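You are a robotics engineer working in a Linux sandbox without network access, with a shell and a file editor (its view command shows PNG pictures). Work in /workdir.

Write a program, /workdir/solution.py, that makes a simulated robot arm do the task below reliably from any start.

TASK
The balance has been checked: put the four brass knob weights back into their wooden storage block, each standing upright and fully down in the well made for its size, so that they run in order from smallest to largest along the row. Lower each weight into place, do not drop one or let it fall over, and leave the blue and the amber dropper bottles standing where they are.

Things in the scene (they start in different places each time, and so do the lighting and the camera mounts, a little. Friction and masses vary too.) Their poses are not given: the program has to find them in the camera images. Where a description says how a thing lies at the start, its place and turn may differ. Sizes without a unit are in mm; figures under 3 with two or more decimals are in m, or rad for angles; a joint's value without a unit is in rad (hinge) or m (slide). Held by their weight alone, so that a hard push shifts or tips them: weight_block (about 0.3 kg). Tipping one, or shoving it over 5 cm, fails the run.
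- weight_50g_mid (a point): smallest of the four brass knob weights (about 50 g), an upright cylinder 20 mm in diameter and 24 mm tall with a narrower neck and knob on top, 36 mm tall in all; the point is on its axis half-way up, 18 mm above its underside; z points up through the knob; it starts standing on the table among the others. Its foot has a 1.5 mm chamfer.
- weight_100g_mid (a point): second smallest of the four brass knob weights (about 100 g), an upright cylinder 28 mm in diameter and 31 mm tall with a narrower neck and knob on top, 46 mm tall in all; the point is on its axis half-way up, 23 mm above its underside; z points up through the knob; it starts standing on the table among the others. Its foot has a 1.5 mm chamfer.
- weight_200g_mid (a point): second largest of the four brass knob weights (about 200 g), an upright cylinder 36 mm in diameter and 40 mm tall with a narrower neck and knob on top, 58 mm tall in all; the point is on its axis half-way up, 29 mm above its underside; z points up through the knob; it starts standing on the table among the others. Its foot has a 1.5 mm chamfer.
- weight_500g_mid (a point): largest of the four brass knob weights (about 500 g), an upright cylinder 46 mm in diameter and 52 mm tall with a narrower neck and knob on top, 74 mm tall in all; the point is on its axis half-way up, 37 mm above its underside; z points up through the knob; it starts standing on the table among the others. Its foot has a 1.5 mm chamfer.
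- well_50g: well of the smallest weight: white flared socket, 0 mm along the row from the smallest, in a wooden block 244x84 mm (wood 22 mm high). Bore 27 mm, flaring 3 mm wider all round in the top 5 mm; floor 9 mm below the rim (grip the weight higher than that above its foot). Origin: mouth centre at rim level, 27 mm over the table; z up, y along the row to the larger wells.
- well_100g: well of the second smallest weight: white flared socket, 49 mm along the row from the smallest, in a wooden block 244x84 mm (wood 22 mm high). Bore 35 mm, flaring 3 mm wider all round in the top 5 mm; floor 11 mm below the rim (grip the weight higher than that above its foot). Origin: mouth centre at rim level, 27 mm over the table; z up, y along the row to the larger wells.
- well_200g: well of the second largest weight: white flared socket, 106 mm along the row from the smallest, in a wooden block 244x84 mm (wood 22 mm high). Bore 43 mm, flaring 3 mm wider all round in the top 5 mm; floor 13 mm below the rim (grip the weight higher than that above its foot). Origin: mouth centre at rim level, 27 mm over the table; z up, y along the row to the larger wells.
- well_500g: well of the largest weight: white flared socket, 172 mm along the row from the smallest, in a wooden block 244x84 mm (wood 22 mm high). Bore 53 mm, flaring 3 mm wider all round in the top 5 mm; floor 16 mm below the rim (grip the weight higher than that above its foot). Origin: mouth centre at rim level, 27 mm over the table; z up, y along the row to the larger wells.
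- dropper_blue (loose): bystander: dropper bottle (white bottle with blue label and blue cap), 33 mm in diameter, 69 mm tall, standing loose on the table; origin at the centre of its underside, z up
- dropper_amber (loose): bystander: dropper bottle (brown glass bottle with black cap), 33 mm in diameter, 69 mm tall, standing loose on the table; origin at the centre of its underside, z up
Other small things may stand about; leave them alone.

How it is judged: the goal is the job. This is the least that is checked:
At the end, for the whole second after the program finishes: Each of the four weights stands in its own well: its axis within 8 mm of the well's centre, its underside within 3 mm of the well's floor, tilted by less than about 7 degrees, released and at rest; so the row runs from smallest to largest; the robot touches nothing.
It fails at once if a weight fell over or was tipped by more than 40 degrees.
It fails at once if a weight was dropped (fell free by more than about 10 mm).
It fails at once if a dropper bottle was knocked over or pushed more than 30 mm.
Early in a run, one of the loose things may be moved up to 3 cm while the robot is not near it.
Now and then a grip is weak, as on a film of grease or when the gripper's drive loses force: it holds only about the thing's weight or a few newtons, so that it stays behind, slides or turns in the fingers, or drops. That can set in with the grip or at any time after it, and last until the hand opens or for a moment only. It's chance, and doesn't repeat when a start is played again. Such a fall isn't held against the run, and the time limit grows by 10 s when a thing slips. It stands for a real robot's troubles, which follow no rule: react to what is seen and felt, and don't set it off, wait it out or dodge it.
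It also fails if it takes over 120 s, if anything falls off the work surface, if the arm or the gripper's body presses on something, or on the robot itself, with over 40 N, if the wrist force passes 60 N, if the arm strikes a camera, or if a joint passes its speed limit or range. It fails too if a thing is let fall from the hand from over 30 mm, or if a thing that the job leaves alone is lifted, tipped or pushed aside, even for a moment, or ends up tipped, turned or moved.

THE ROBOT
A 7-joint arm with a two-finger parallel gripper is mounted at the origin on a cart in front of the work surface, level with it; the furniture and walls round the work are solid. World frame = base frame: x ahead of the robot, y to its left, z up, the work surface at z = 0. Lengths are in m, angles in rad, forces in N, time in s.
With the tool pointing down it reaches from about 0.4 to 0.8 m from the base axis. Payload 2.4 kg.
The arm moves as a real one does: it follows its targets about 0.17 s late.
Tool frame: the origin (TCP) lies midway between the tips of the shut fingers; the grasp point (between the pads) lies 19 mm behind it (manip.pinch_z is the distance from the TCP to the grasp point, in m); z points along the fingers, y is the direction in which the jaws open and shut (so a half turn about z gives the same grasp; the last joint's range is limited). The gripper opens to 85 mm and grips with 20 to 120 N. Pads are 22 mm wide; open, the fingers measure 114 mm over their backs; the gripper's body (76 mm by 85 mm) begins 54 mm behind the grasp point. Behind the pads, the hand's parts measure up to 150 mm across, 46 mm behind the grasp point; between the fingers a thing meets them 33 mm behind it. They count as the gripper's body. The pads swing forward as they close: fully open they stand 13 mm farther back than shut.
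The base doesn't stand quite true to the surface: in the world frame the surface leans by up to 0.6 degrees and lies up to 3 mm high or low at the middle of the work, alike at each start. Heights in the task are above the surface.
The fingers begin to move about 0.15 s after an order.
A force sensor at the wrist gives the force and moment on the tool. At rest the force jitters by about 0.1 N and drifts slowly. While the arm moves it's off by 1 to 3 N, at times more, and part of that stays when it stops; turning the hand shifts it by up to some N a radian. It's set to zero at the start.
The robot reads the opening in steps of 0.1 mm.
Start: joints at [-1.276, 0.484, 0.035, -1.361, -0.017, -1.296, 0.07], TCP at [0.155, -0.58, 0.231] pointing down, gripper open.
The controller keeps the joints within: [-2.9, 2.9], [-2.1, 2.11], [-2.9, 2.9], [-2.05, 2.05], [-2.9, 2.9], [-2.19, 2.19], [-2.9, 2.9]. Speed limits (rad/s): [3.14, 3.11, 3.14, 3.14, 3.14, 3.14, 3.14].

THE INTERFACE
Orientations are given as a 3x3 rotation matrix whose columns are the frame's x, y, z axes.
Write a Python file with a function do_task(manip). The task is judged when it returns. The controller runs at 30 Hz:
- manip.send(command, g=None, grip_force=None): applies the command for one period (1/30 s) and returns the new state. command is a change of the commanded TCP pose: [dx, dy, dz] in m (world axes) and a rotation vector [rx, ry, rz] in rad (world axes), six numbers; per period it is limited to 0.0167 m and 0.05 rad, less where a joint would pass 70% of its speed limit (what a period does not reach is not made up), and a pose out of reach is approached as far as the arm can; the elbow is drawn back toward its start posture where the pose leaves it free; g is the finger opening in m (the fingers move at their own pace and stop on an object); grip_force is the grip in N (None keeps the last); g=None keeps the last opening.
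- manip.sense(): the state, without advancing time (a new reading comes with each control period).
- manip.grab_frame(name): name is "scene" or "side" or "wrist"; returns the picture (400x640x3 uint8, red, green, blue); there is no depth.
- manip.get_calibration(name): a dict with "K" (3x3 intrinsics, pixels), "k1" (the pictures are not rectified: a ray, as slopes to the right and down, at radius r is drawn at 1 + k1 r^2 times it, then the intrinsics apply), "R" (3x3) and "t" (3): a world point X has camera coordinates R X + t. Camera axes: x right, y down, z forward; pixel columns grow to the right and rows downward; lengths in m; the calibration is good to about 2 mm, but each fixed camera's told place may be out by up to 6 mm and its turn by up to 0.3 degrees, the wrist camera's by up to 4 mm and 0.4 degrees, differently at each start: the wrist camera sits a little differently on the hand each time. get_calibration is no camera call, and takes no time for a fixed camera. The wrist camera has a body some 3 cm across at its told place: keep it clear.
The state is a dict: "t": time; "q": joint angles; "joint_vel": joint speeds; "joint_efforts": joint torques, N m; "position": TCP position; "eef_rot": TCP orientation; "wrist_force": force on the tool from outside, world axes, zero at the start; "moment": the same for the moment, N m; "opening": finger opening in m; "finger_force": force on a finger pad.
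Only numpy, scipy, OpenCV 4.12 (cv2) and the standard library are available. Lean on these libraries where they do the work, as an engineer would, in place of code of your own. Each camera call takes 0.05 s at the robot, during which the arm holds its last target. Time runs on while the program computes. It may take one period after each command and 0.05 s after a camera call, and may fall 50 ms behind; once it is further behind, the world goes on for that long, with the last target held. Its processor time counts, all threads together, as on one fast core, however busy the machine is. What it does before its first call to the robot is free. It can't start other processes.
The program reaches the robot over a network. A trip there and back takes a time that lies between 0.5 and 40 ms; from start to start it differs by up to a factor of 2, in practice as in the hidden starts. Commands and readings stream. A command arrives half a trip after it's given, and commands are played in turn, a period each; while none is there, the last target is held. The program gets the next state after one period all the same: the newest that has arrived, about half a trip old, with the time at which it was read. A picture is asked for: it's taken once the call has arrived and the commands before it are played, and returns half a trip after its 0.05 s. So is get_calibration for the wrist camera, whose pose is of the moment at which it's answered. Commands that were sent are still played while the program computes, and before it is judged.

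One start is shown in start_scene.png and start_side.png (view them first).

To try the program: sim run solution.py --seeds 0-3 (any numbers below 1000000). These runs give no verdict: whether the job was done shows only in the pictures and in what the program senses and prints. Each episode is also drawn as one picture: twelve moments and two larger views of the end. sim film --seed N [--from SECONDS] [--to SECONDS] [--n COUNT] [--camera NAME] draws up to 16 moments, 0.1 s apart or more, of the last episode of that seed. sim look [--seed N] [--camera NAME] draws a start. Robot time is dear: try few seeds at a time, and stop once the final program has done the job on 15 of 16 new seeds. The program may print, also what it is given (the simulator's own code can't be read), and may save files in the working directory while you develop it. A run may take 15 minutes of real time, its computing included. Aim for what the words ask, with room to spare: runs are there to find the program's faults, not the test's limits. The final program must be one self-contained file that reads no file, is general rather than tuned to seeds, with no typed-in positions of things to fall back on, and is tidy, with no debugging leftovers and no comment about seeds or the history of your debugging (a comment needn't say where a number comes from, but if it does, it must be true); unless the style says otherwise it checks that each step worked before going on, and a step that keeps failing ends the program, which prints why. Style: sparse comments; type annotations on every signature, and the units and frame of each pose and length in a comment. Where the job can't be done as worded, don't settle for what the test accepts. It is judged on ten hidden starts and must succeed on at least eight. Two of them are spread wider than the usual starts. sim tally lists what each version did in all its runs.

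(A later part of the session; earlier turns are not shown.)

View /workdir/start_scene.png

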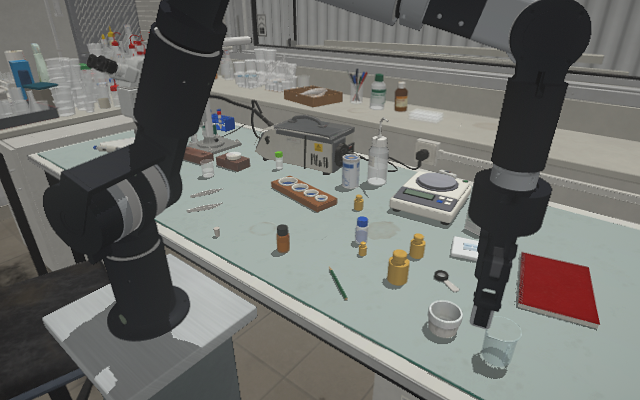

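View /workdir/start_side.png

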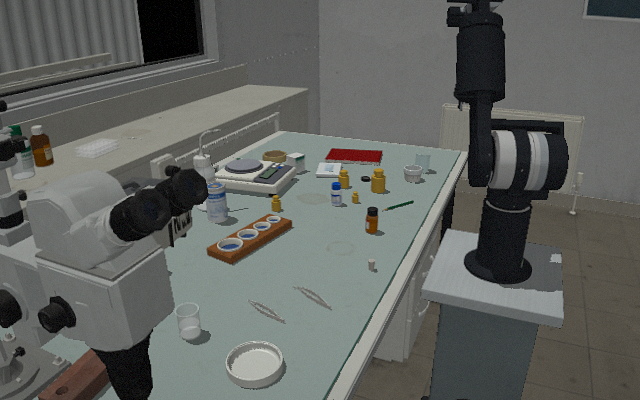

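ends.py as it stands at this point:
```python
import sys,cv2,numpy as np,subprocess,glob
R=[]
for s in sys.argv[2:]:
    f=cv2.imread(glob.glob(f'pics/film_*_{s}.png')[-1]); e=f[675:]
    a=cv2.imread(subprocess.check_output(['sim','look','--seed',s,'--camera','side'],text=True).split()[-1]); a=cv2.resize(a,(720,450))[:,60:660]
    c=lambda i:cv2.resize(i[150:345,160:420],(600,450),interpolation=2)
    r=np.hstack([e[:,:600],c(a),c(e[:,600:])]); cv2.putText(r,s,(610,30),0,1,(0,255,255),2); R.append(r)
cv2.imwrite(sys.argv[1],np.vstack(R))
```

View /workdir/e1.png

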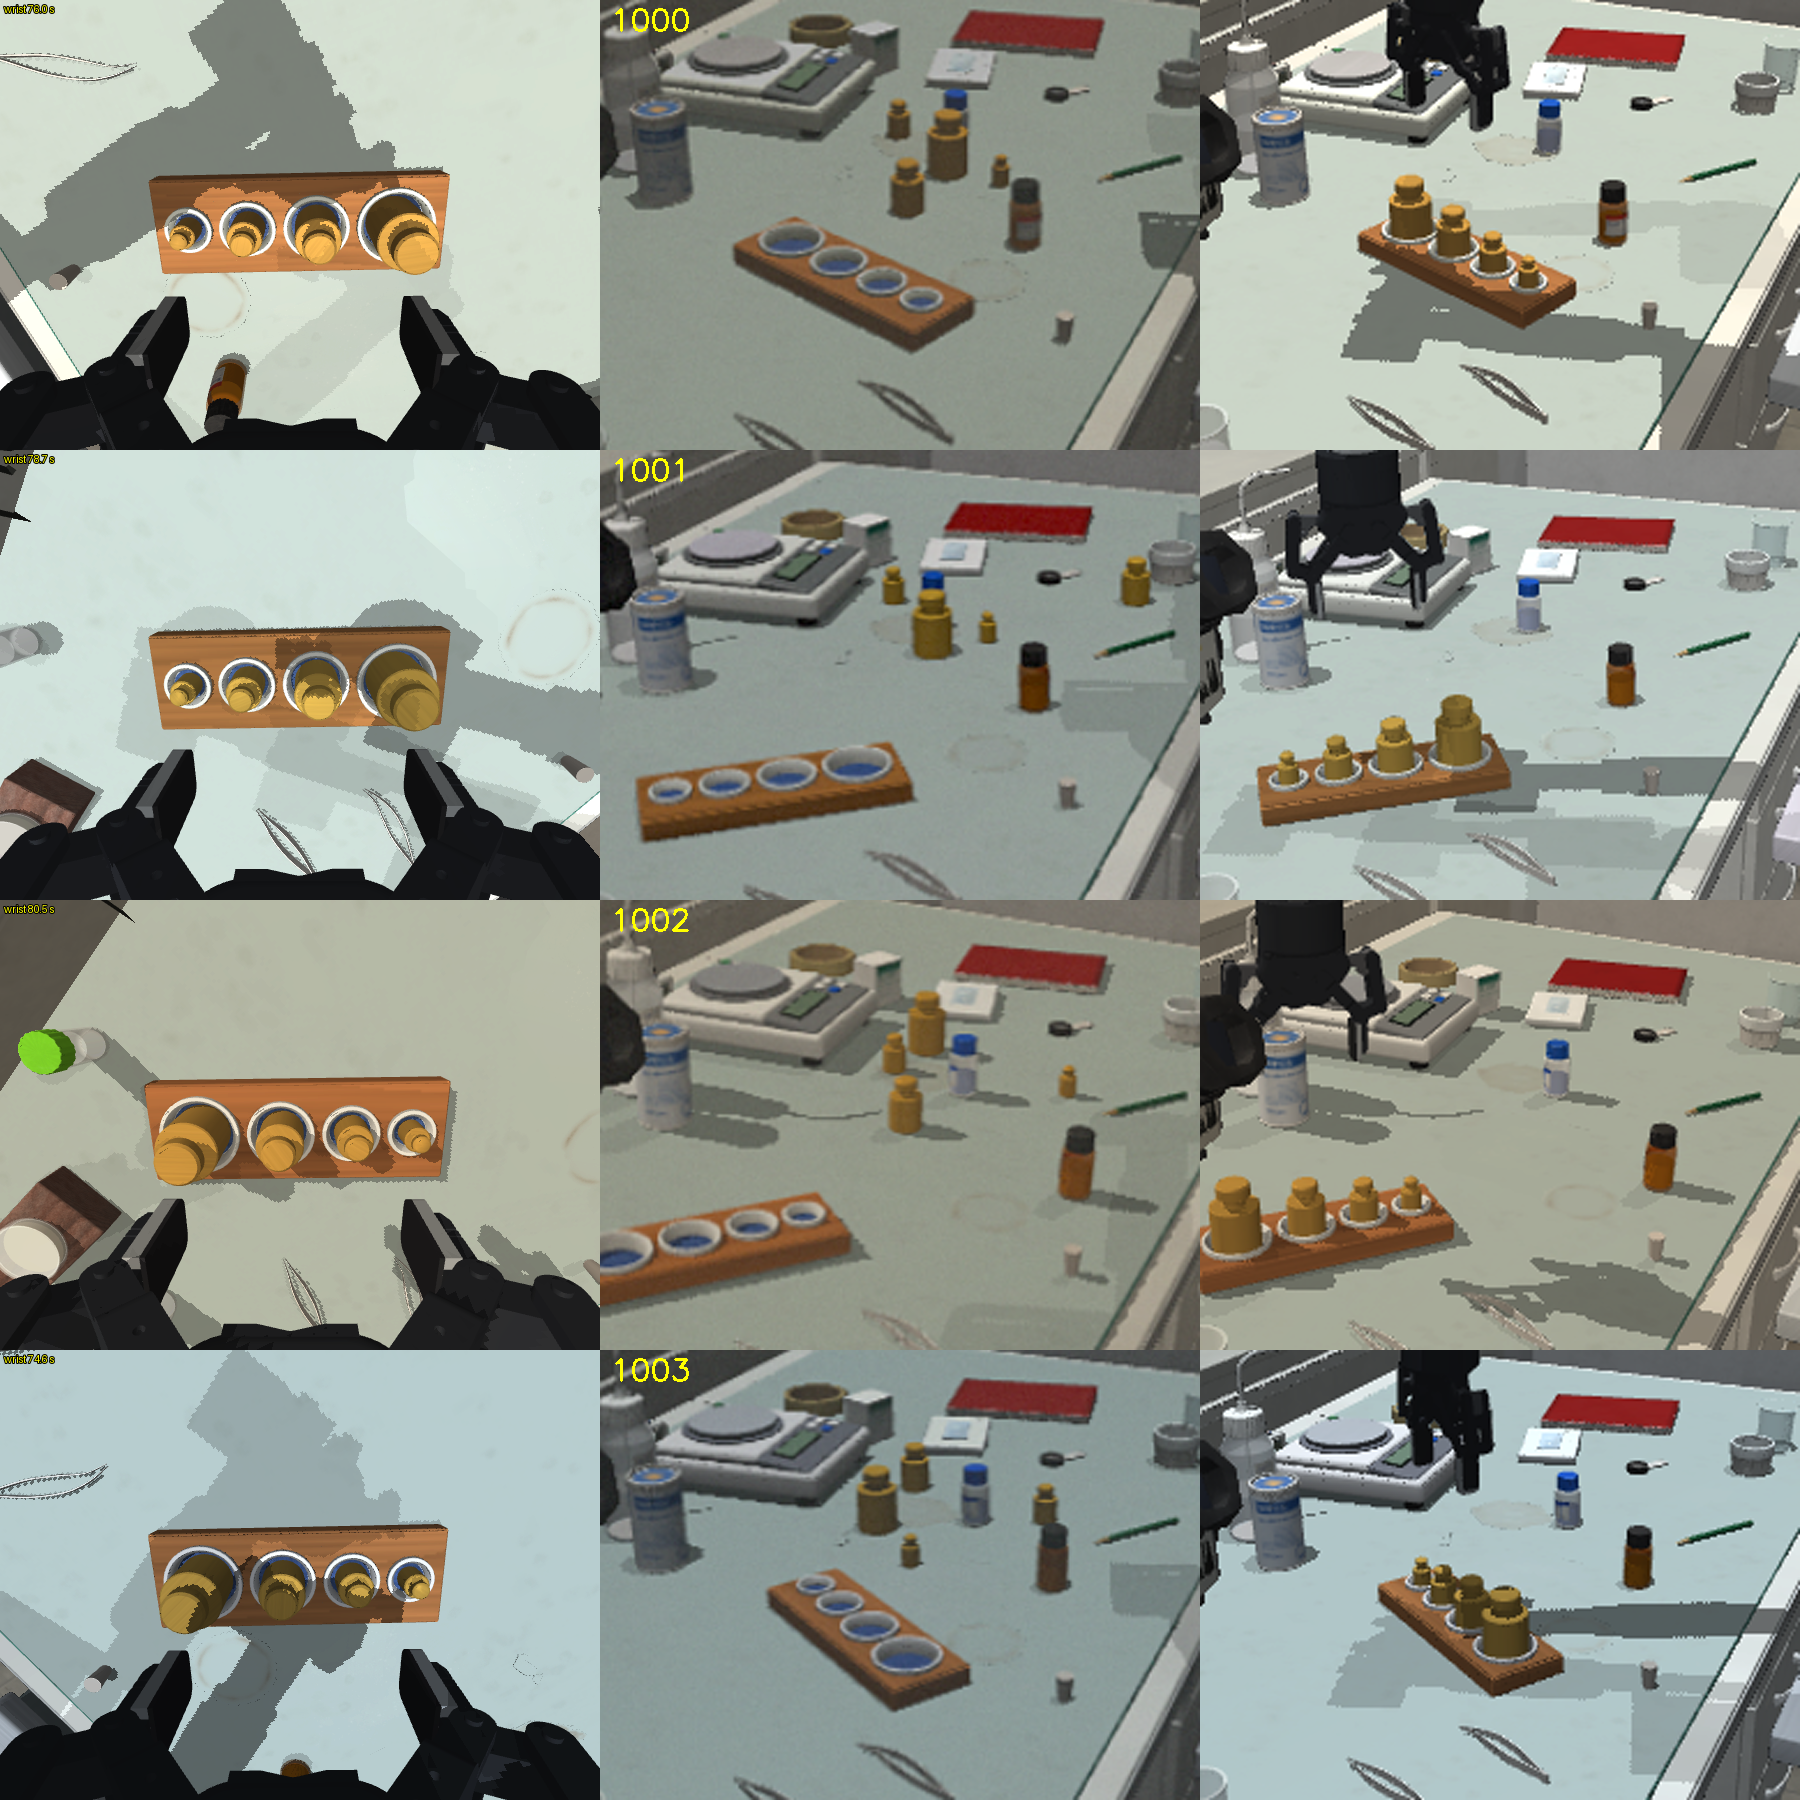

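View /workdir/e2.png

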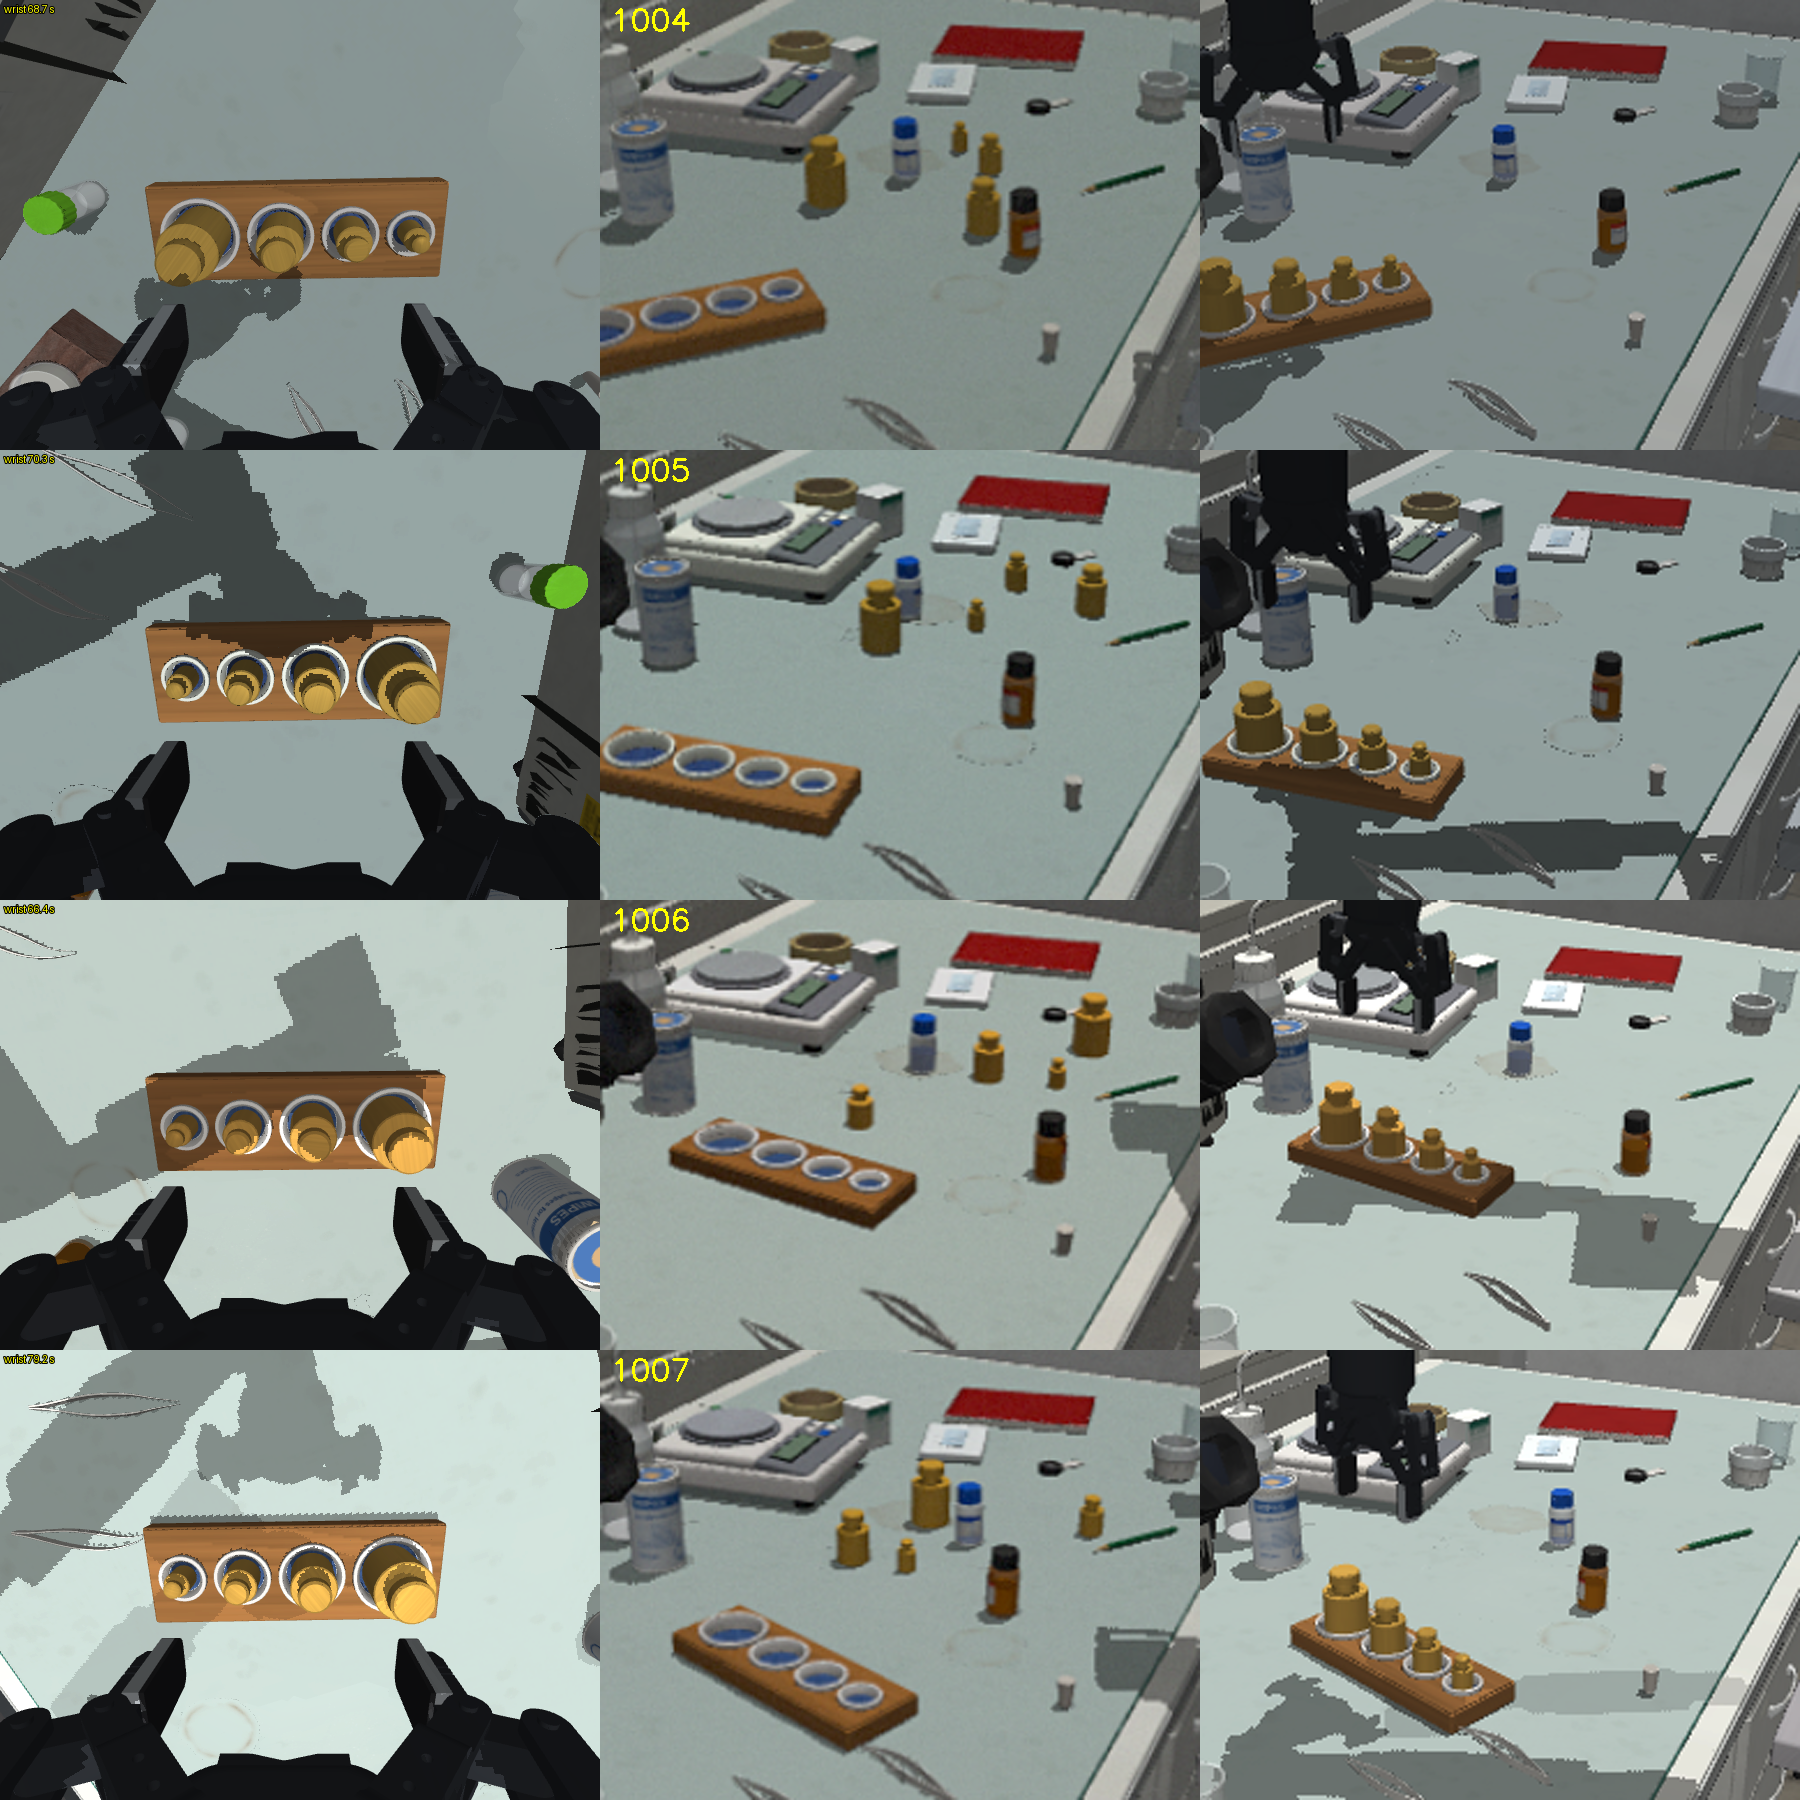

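```bash
cd /workdir; sim run solution.py --seeds 1008-1015 | grep -v drawn; python3 ends.py e1.png 1008 1009 1010 1011; python3 ends.py e2.png 1012 1013 1014 1015; cp $(sim film --seed 1003 --from 40 --to 55 --n 16 --camera wrist | awk '{print $NF}') e3.png
```

View /workdir/e1.png

View /workdir/e2.png

View /workdir/e3.png

```text
seed 1008: ran (79.02 s, 2.17 s of it while the program computed)
  peaks (forces smoothed over 0.04 s; joint_speed as a share of its limit): {'wrist_N': 16.34, 'joint_speed': 0.41}
  printed:
    All four weights stand in their wells.
seed 1009: ran (74.68 s, 3.42 s of it while the program computed)
  peaks (forces smoothed over 0.04 s; joint_speed as a share of its limit): {'wrist_N': 20.03, 'joint_speed': 0.39}
  printed:
    50 g weight: the grip gave way
    All four weights stand in their wells.
seed 1010: ran (77.25 s, 2.88 s of it while the program computed)
  peaks (forces smoothed over 0.04 s; joint_speed as a share of its limit): {'wrist_N': 19.33, 'joint_speed': 0.37}
  printed:
    All four weights stand in their wells.
seed 1011: ran (72.2 s, 3.36 s of it while the program computed)
  peaks (forces smoothed over 0.04 s; joint_speed as a share of its limit): {'wrist_N': 18.16, 'joint_speed': 0.42}
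  printed:
    All four weights stand in their wells.
seed 1012: ran (74.67 s, 2.92 s of it while the program computed)
  peaks (forces smoothed over 0.04 s; joint_speed as a share of its limit): {'wrist_N': 14.0, 'joint_speed': 0.36}
  printed:
    All four weights stand in their wells.
seed 1013: ran (71.67 s, 3.6 s of it while the program computed)
  peaks (forces smoothed over 0.04 s; joint_speed as a share of its limit): {'wrist_N': 20.16, 'joint_speed': 0.4}
  printed:
    All four weights stand in their wells.
seed 1014: ran (71.75 s, 2.85 s of it while the program computed)
  peaks (forces smoothed over 0.04 s; joint_speed as a share of its limit): {'wrist_N': 17.54, 'joint_speed': 0.48}
  printed:
    All four weights stand in their wells.
seed 1015: ran (76.3 s, 3.08 s of it while the program computed)
  peaks (forces smoothed over 0.04 s; joint_speed as a share of its limit): {'wrist_N': 18.64, 'joint_speed': 0.4}
  printed:
    500 g weight: the grip gave way
    All four weights stand in their wells.
8 run
```

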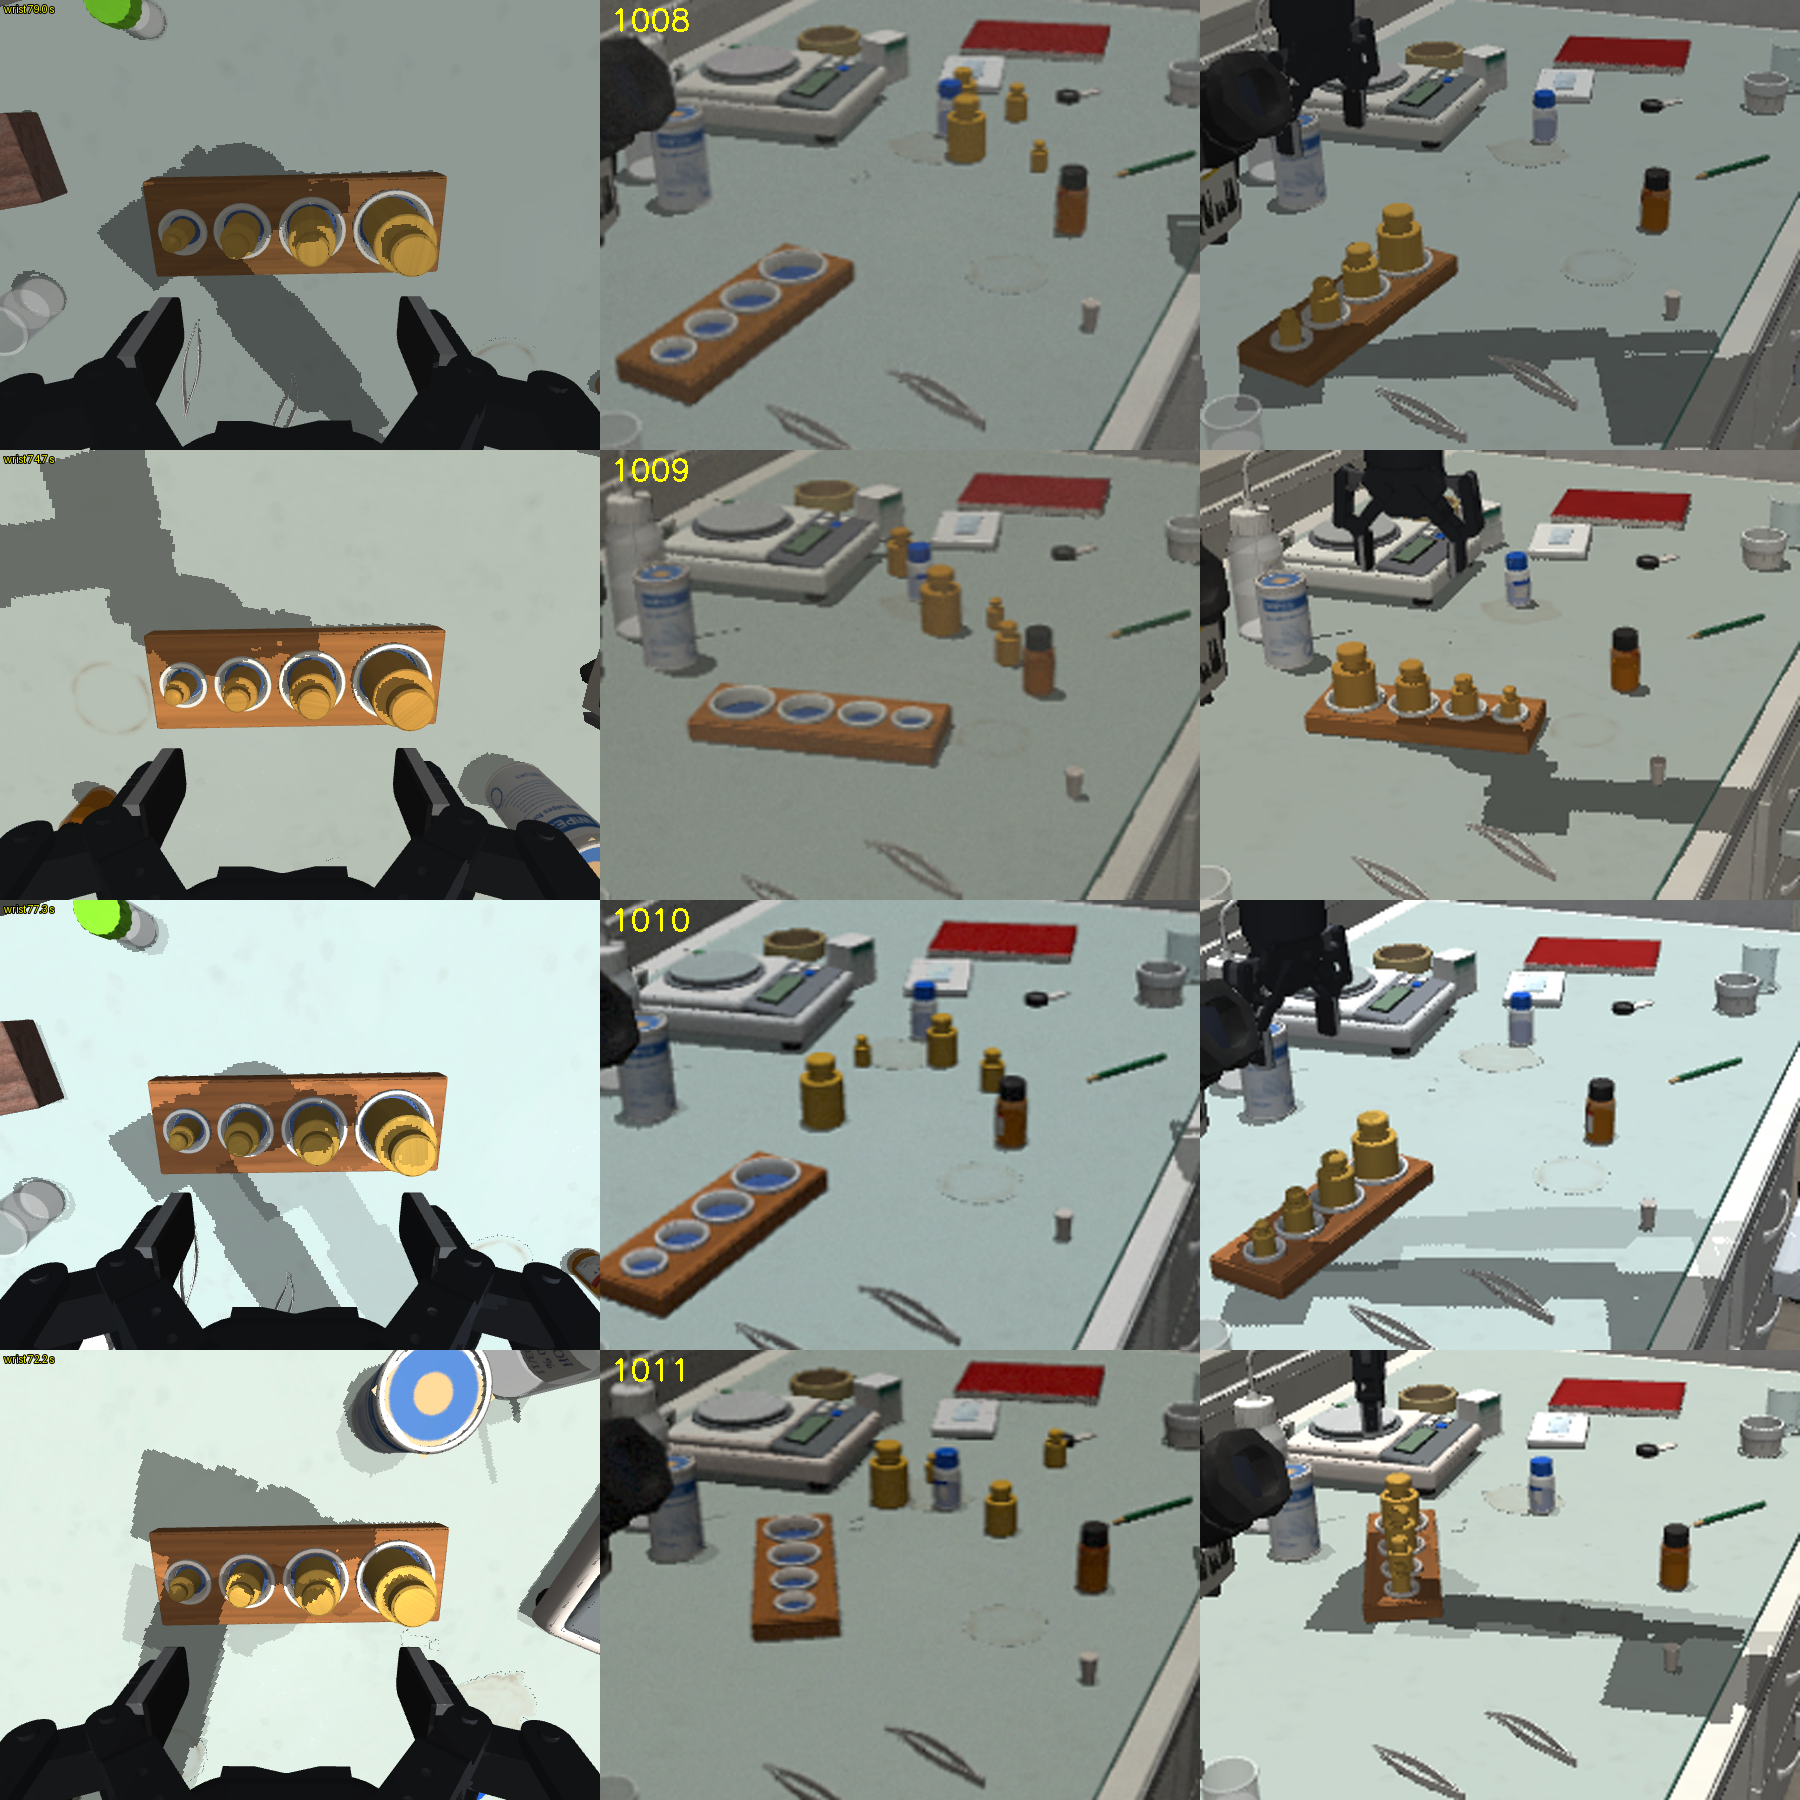

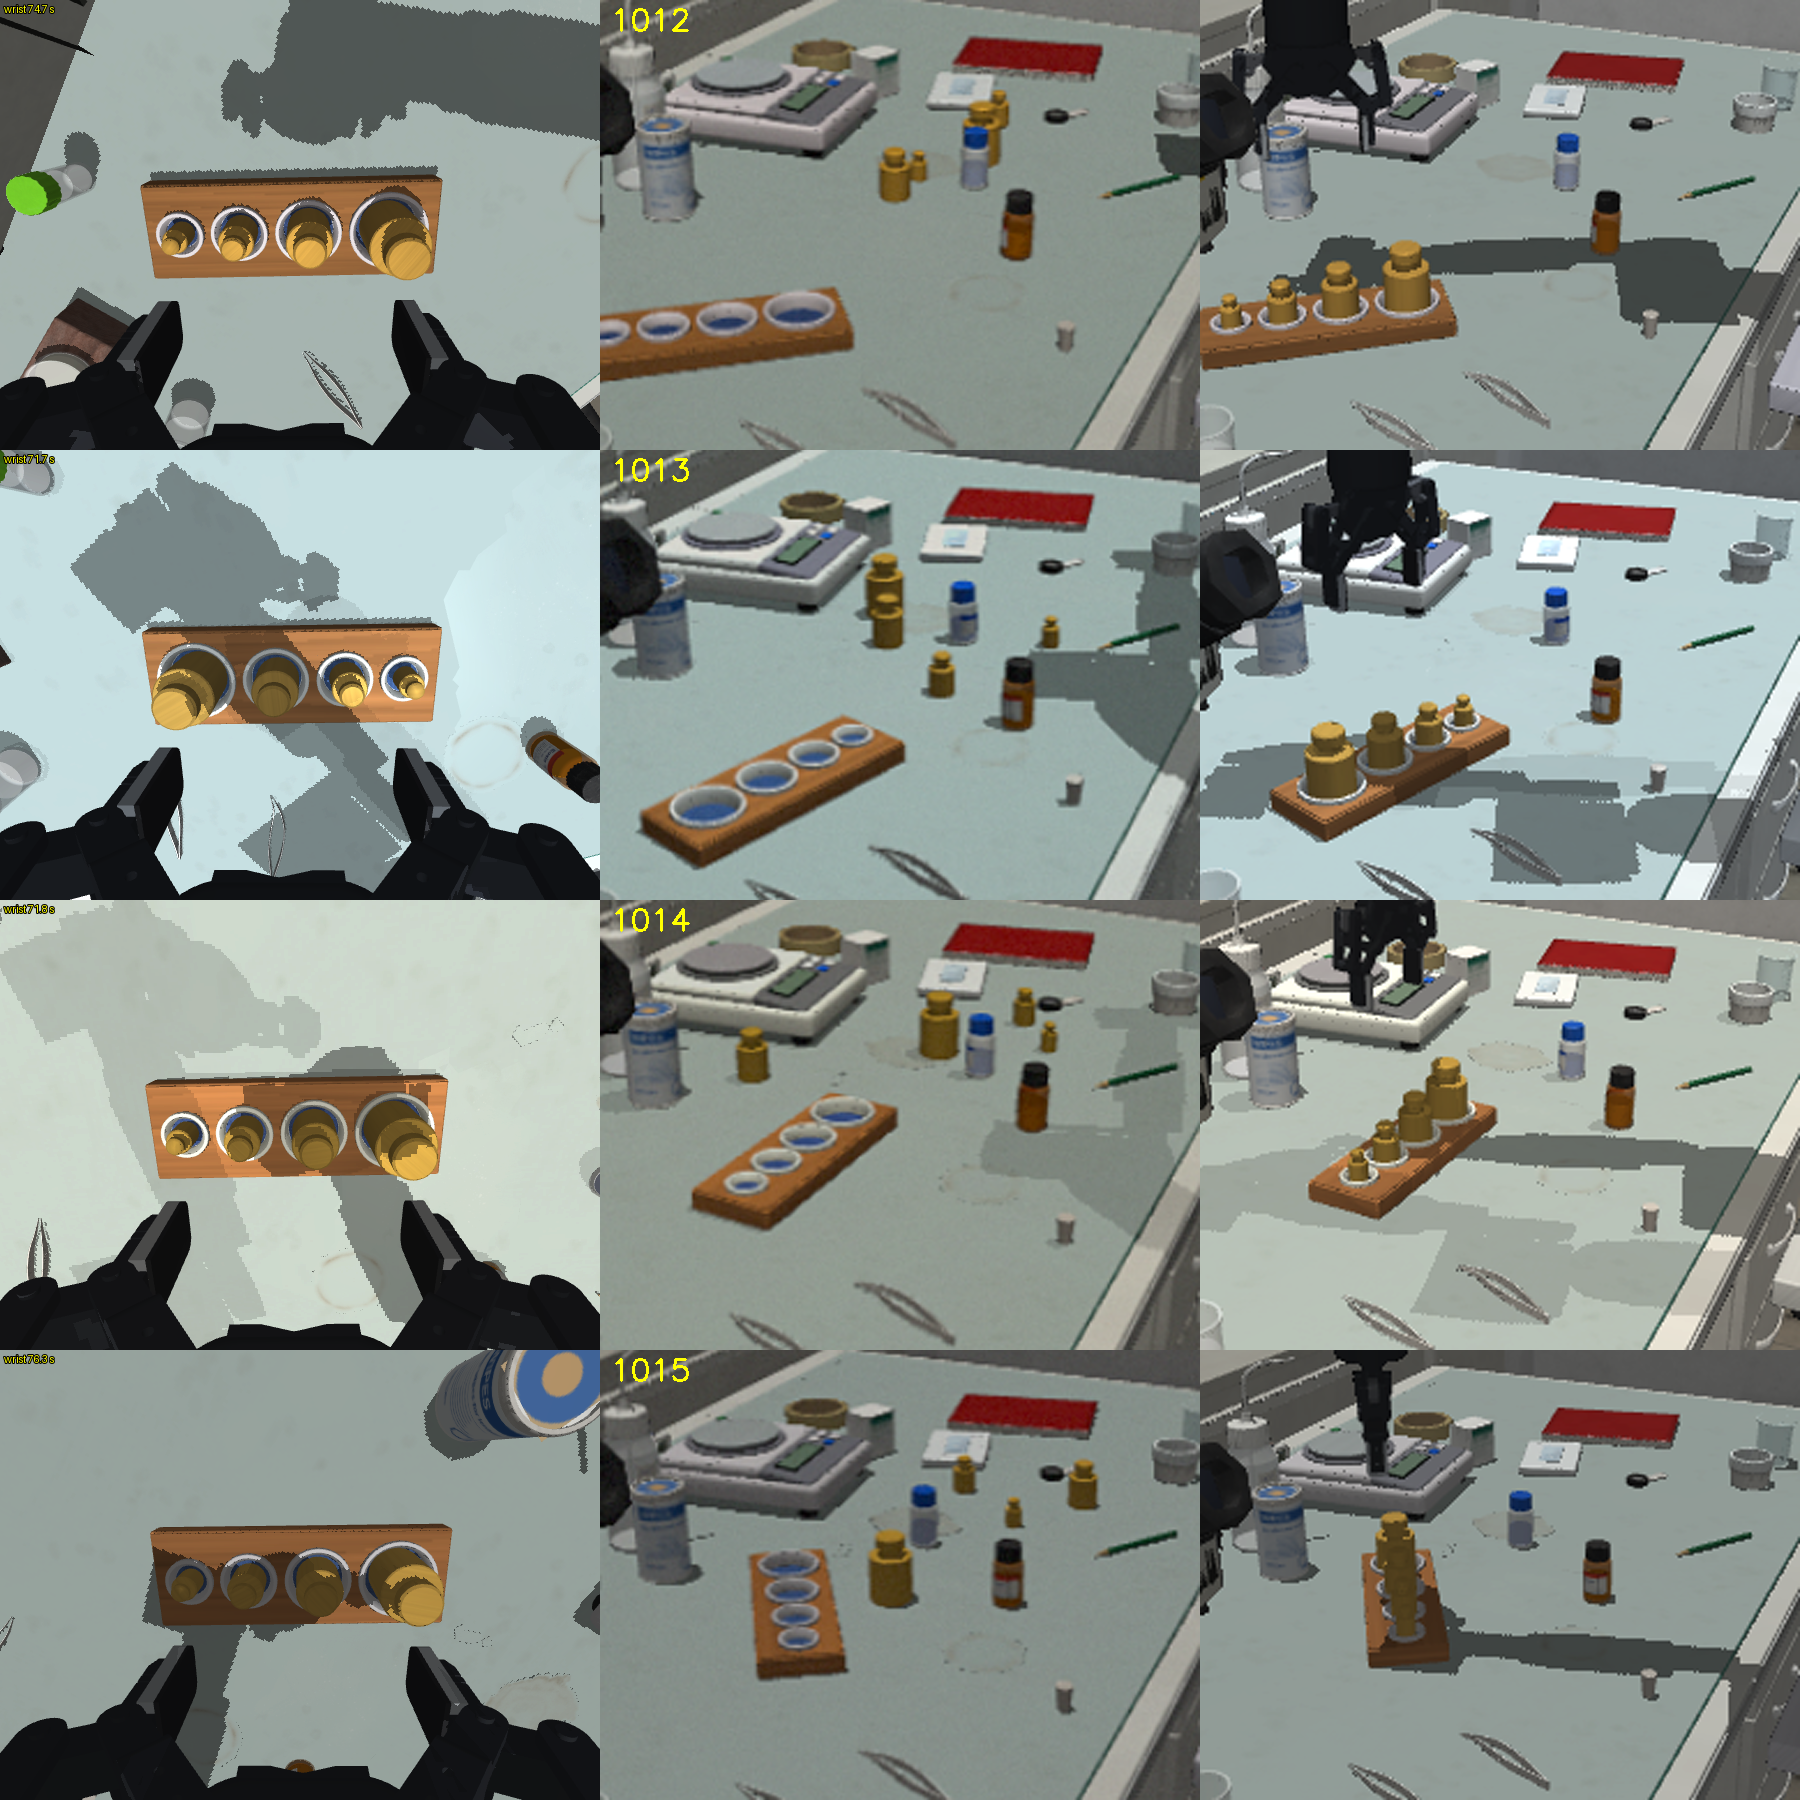

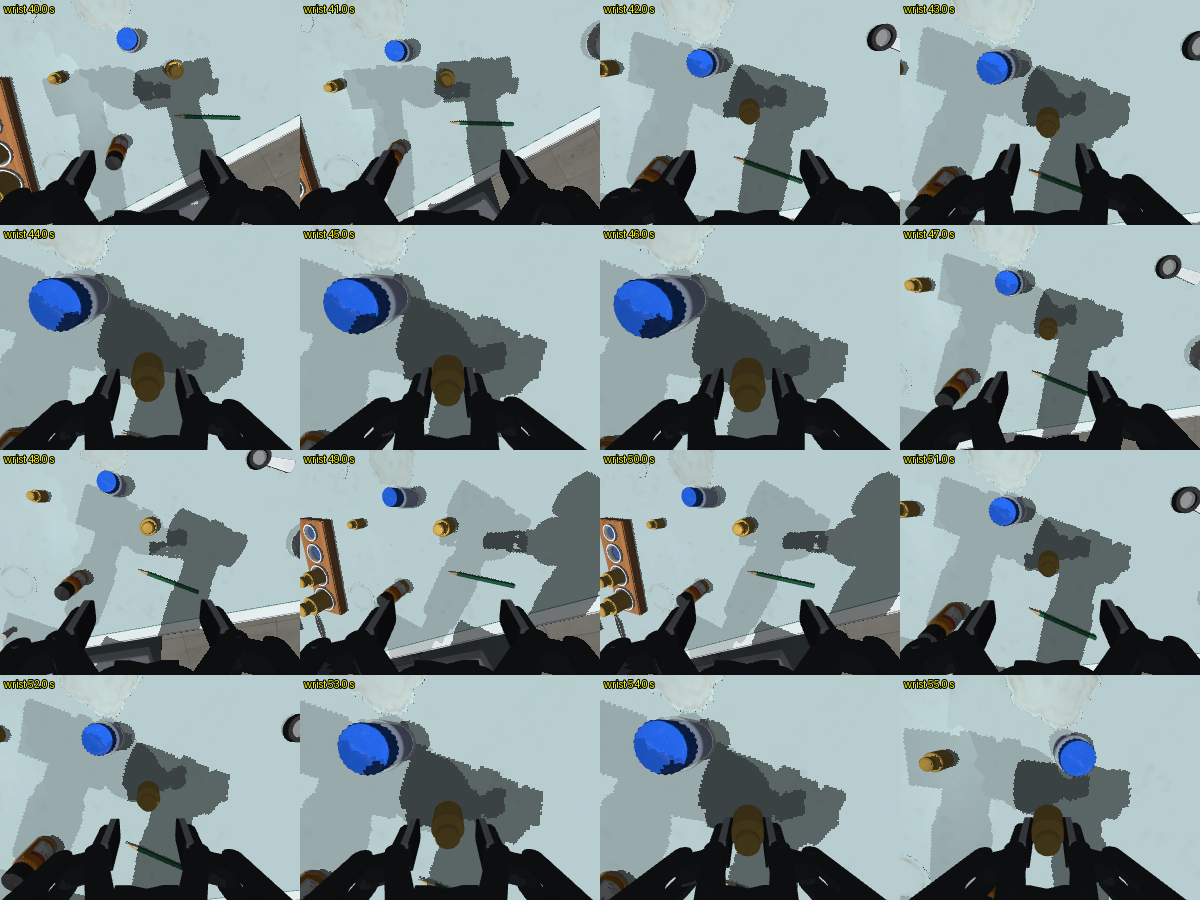

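```bash
cd /workdir; sim tally | tail -20; mkdir -p dev; mv act.py vis.py wrap.py inj.py dev.py dev2.py ed.py ends.py mk.sh plot.py probe.py show.py t.py t2.py tops.py o1 o2 o3 o4 o_* m*.png e?.png d dev/; grep -n -i -E 'seed|open\(|pickle' solution.py; ls
```

```text
version 1, probe.py: 1 runs, on seeds 1; peak wrist force 0 N, highest fall 0 mm, largest shift of a thing to be left alone 1 mm
version 2, probe.py: 4 runs, on seeds 1-3,5; peak wrist force 1 N, highest fall 0 mm, largest shift of a thing to be left alone 1 mm
version 3, dev.py: 2 runs, on seeds 1-2; peak wrist force 19 N, highest fall 0 mm, largest shift of a thing to be left alone 1 mm
version 4, dev.py: 8 runs, on seeds 1,3-9; peak wrist force 60 N, highest fall 0 mm, largest shift of a thing to be left alone 1 mm
version 5, dev2.py: 1 runs, on seeds 1; peak wrist force 28 N, highest fall 81 mm, largest shift of a thing to be left alone 1 mm
version 6, dev2.py: 1 runs, on seeds 3; peak wrist force 17 N, highest fall 0 mm, largest shift of a thing to be left alone 0 mm
version 7, dev2.py: 1 runs, on seeds 1; peak wrist force 19 N, highest fall 41 mm, largest shift of a thing to be left alone 1 mm
version 8, dev.py: 1 runs, on seeds 9; peak wrist force 18 N, highest fall 0 mm, largest shift of a thing to be left alone 0 mm
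version 9, solution.py as it stands: 16 runs, on seeds 1000-1015; peak wrist force 31 N, highest fall 0 mm, largest shift of a thing to be left alone 1 mm
dev
pics
solution.py
start_scene.png
start_side.png
```

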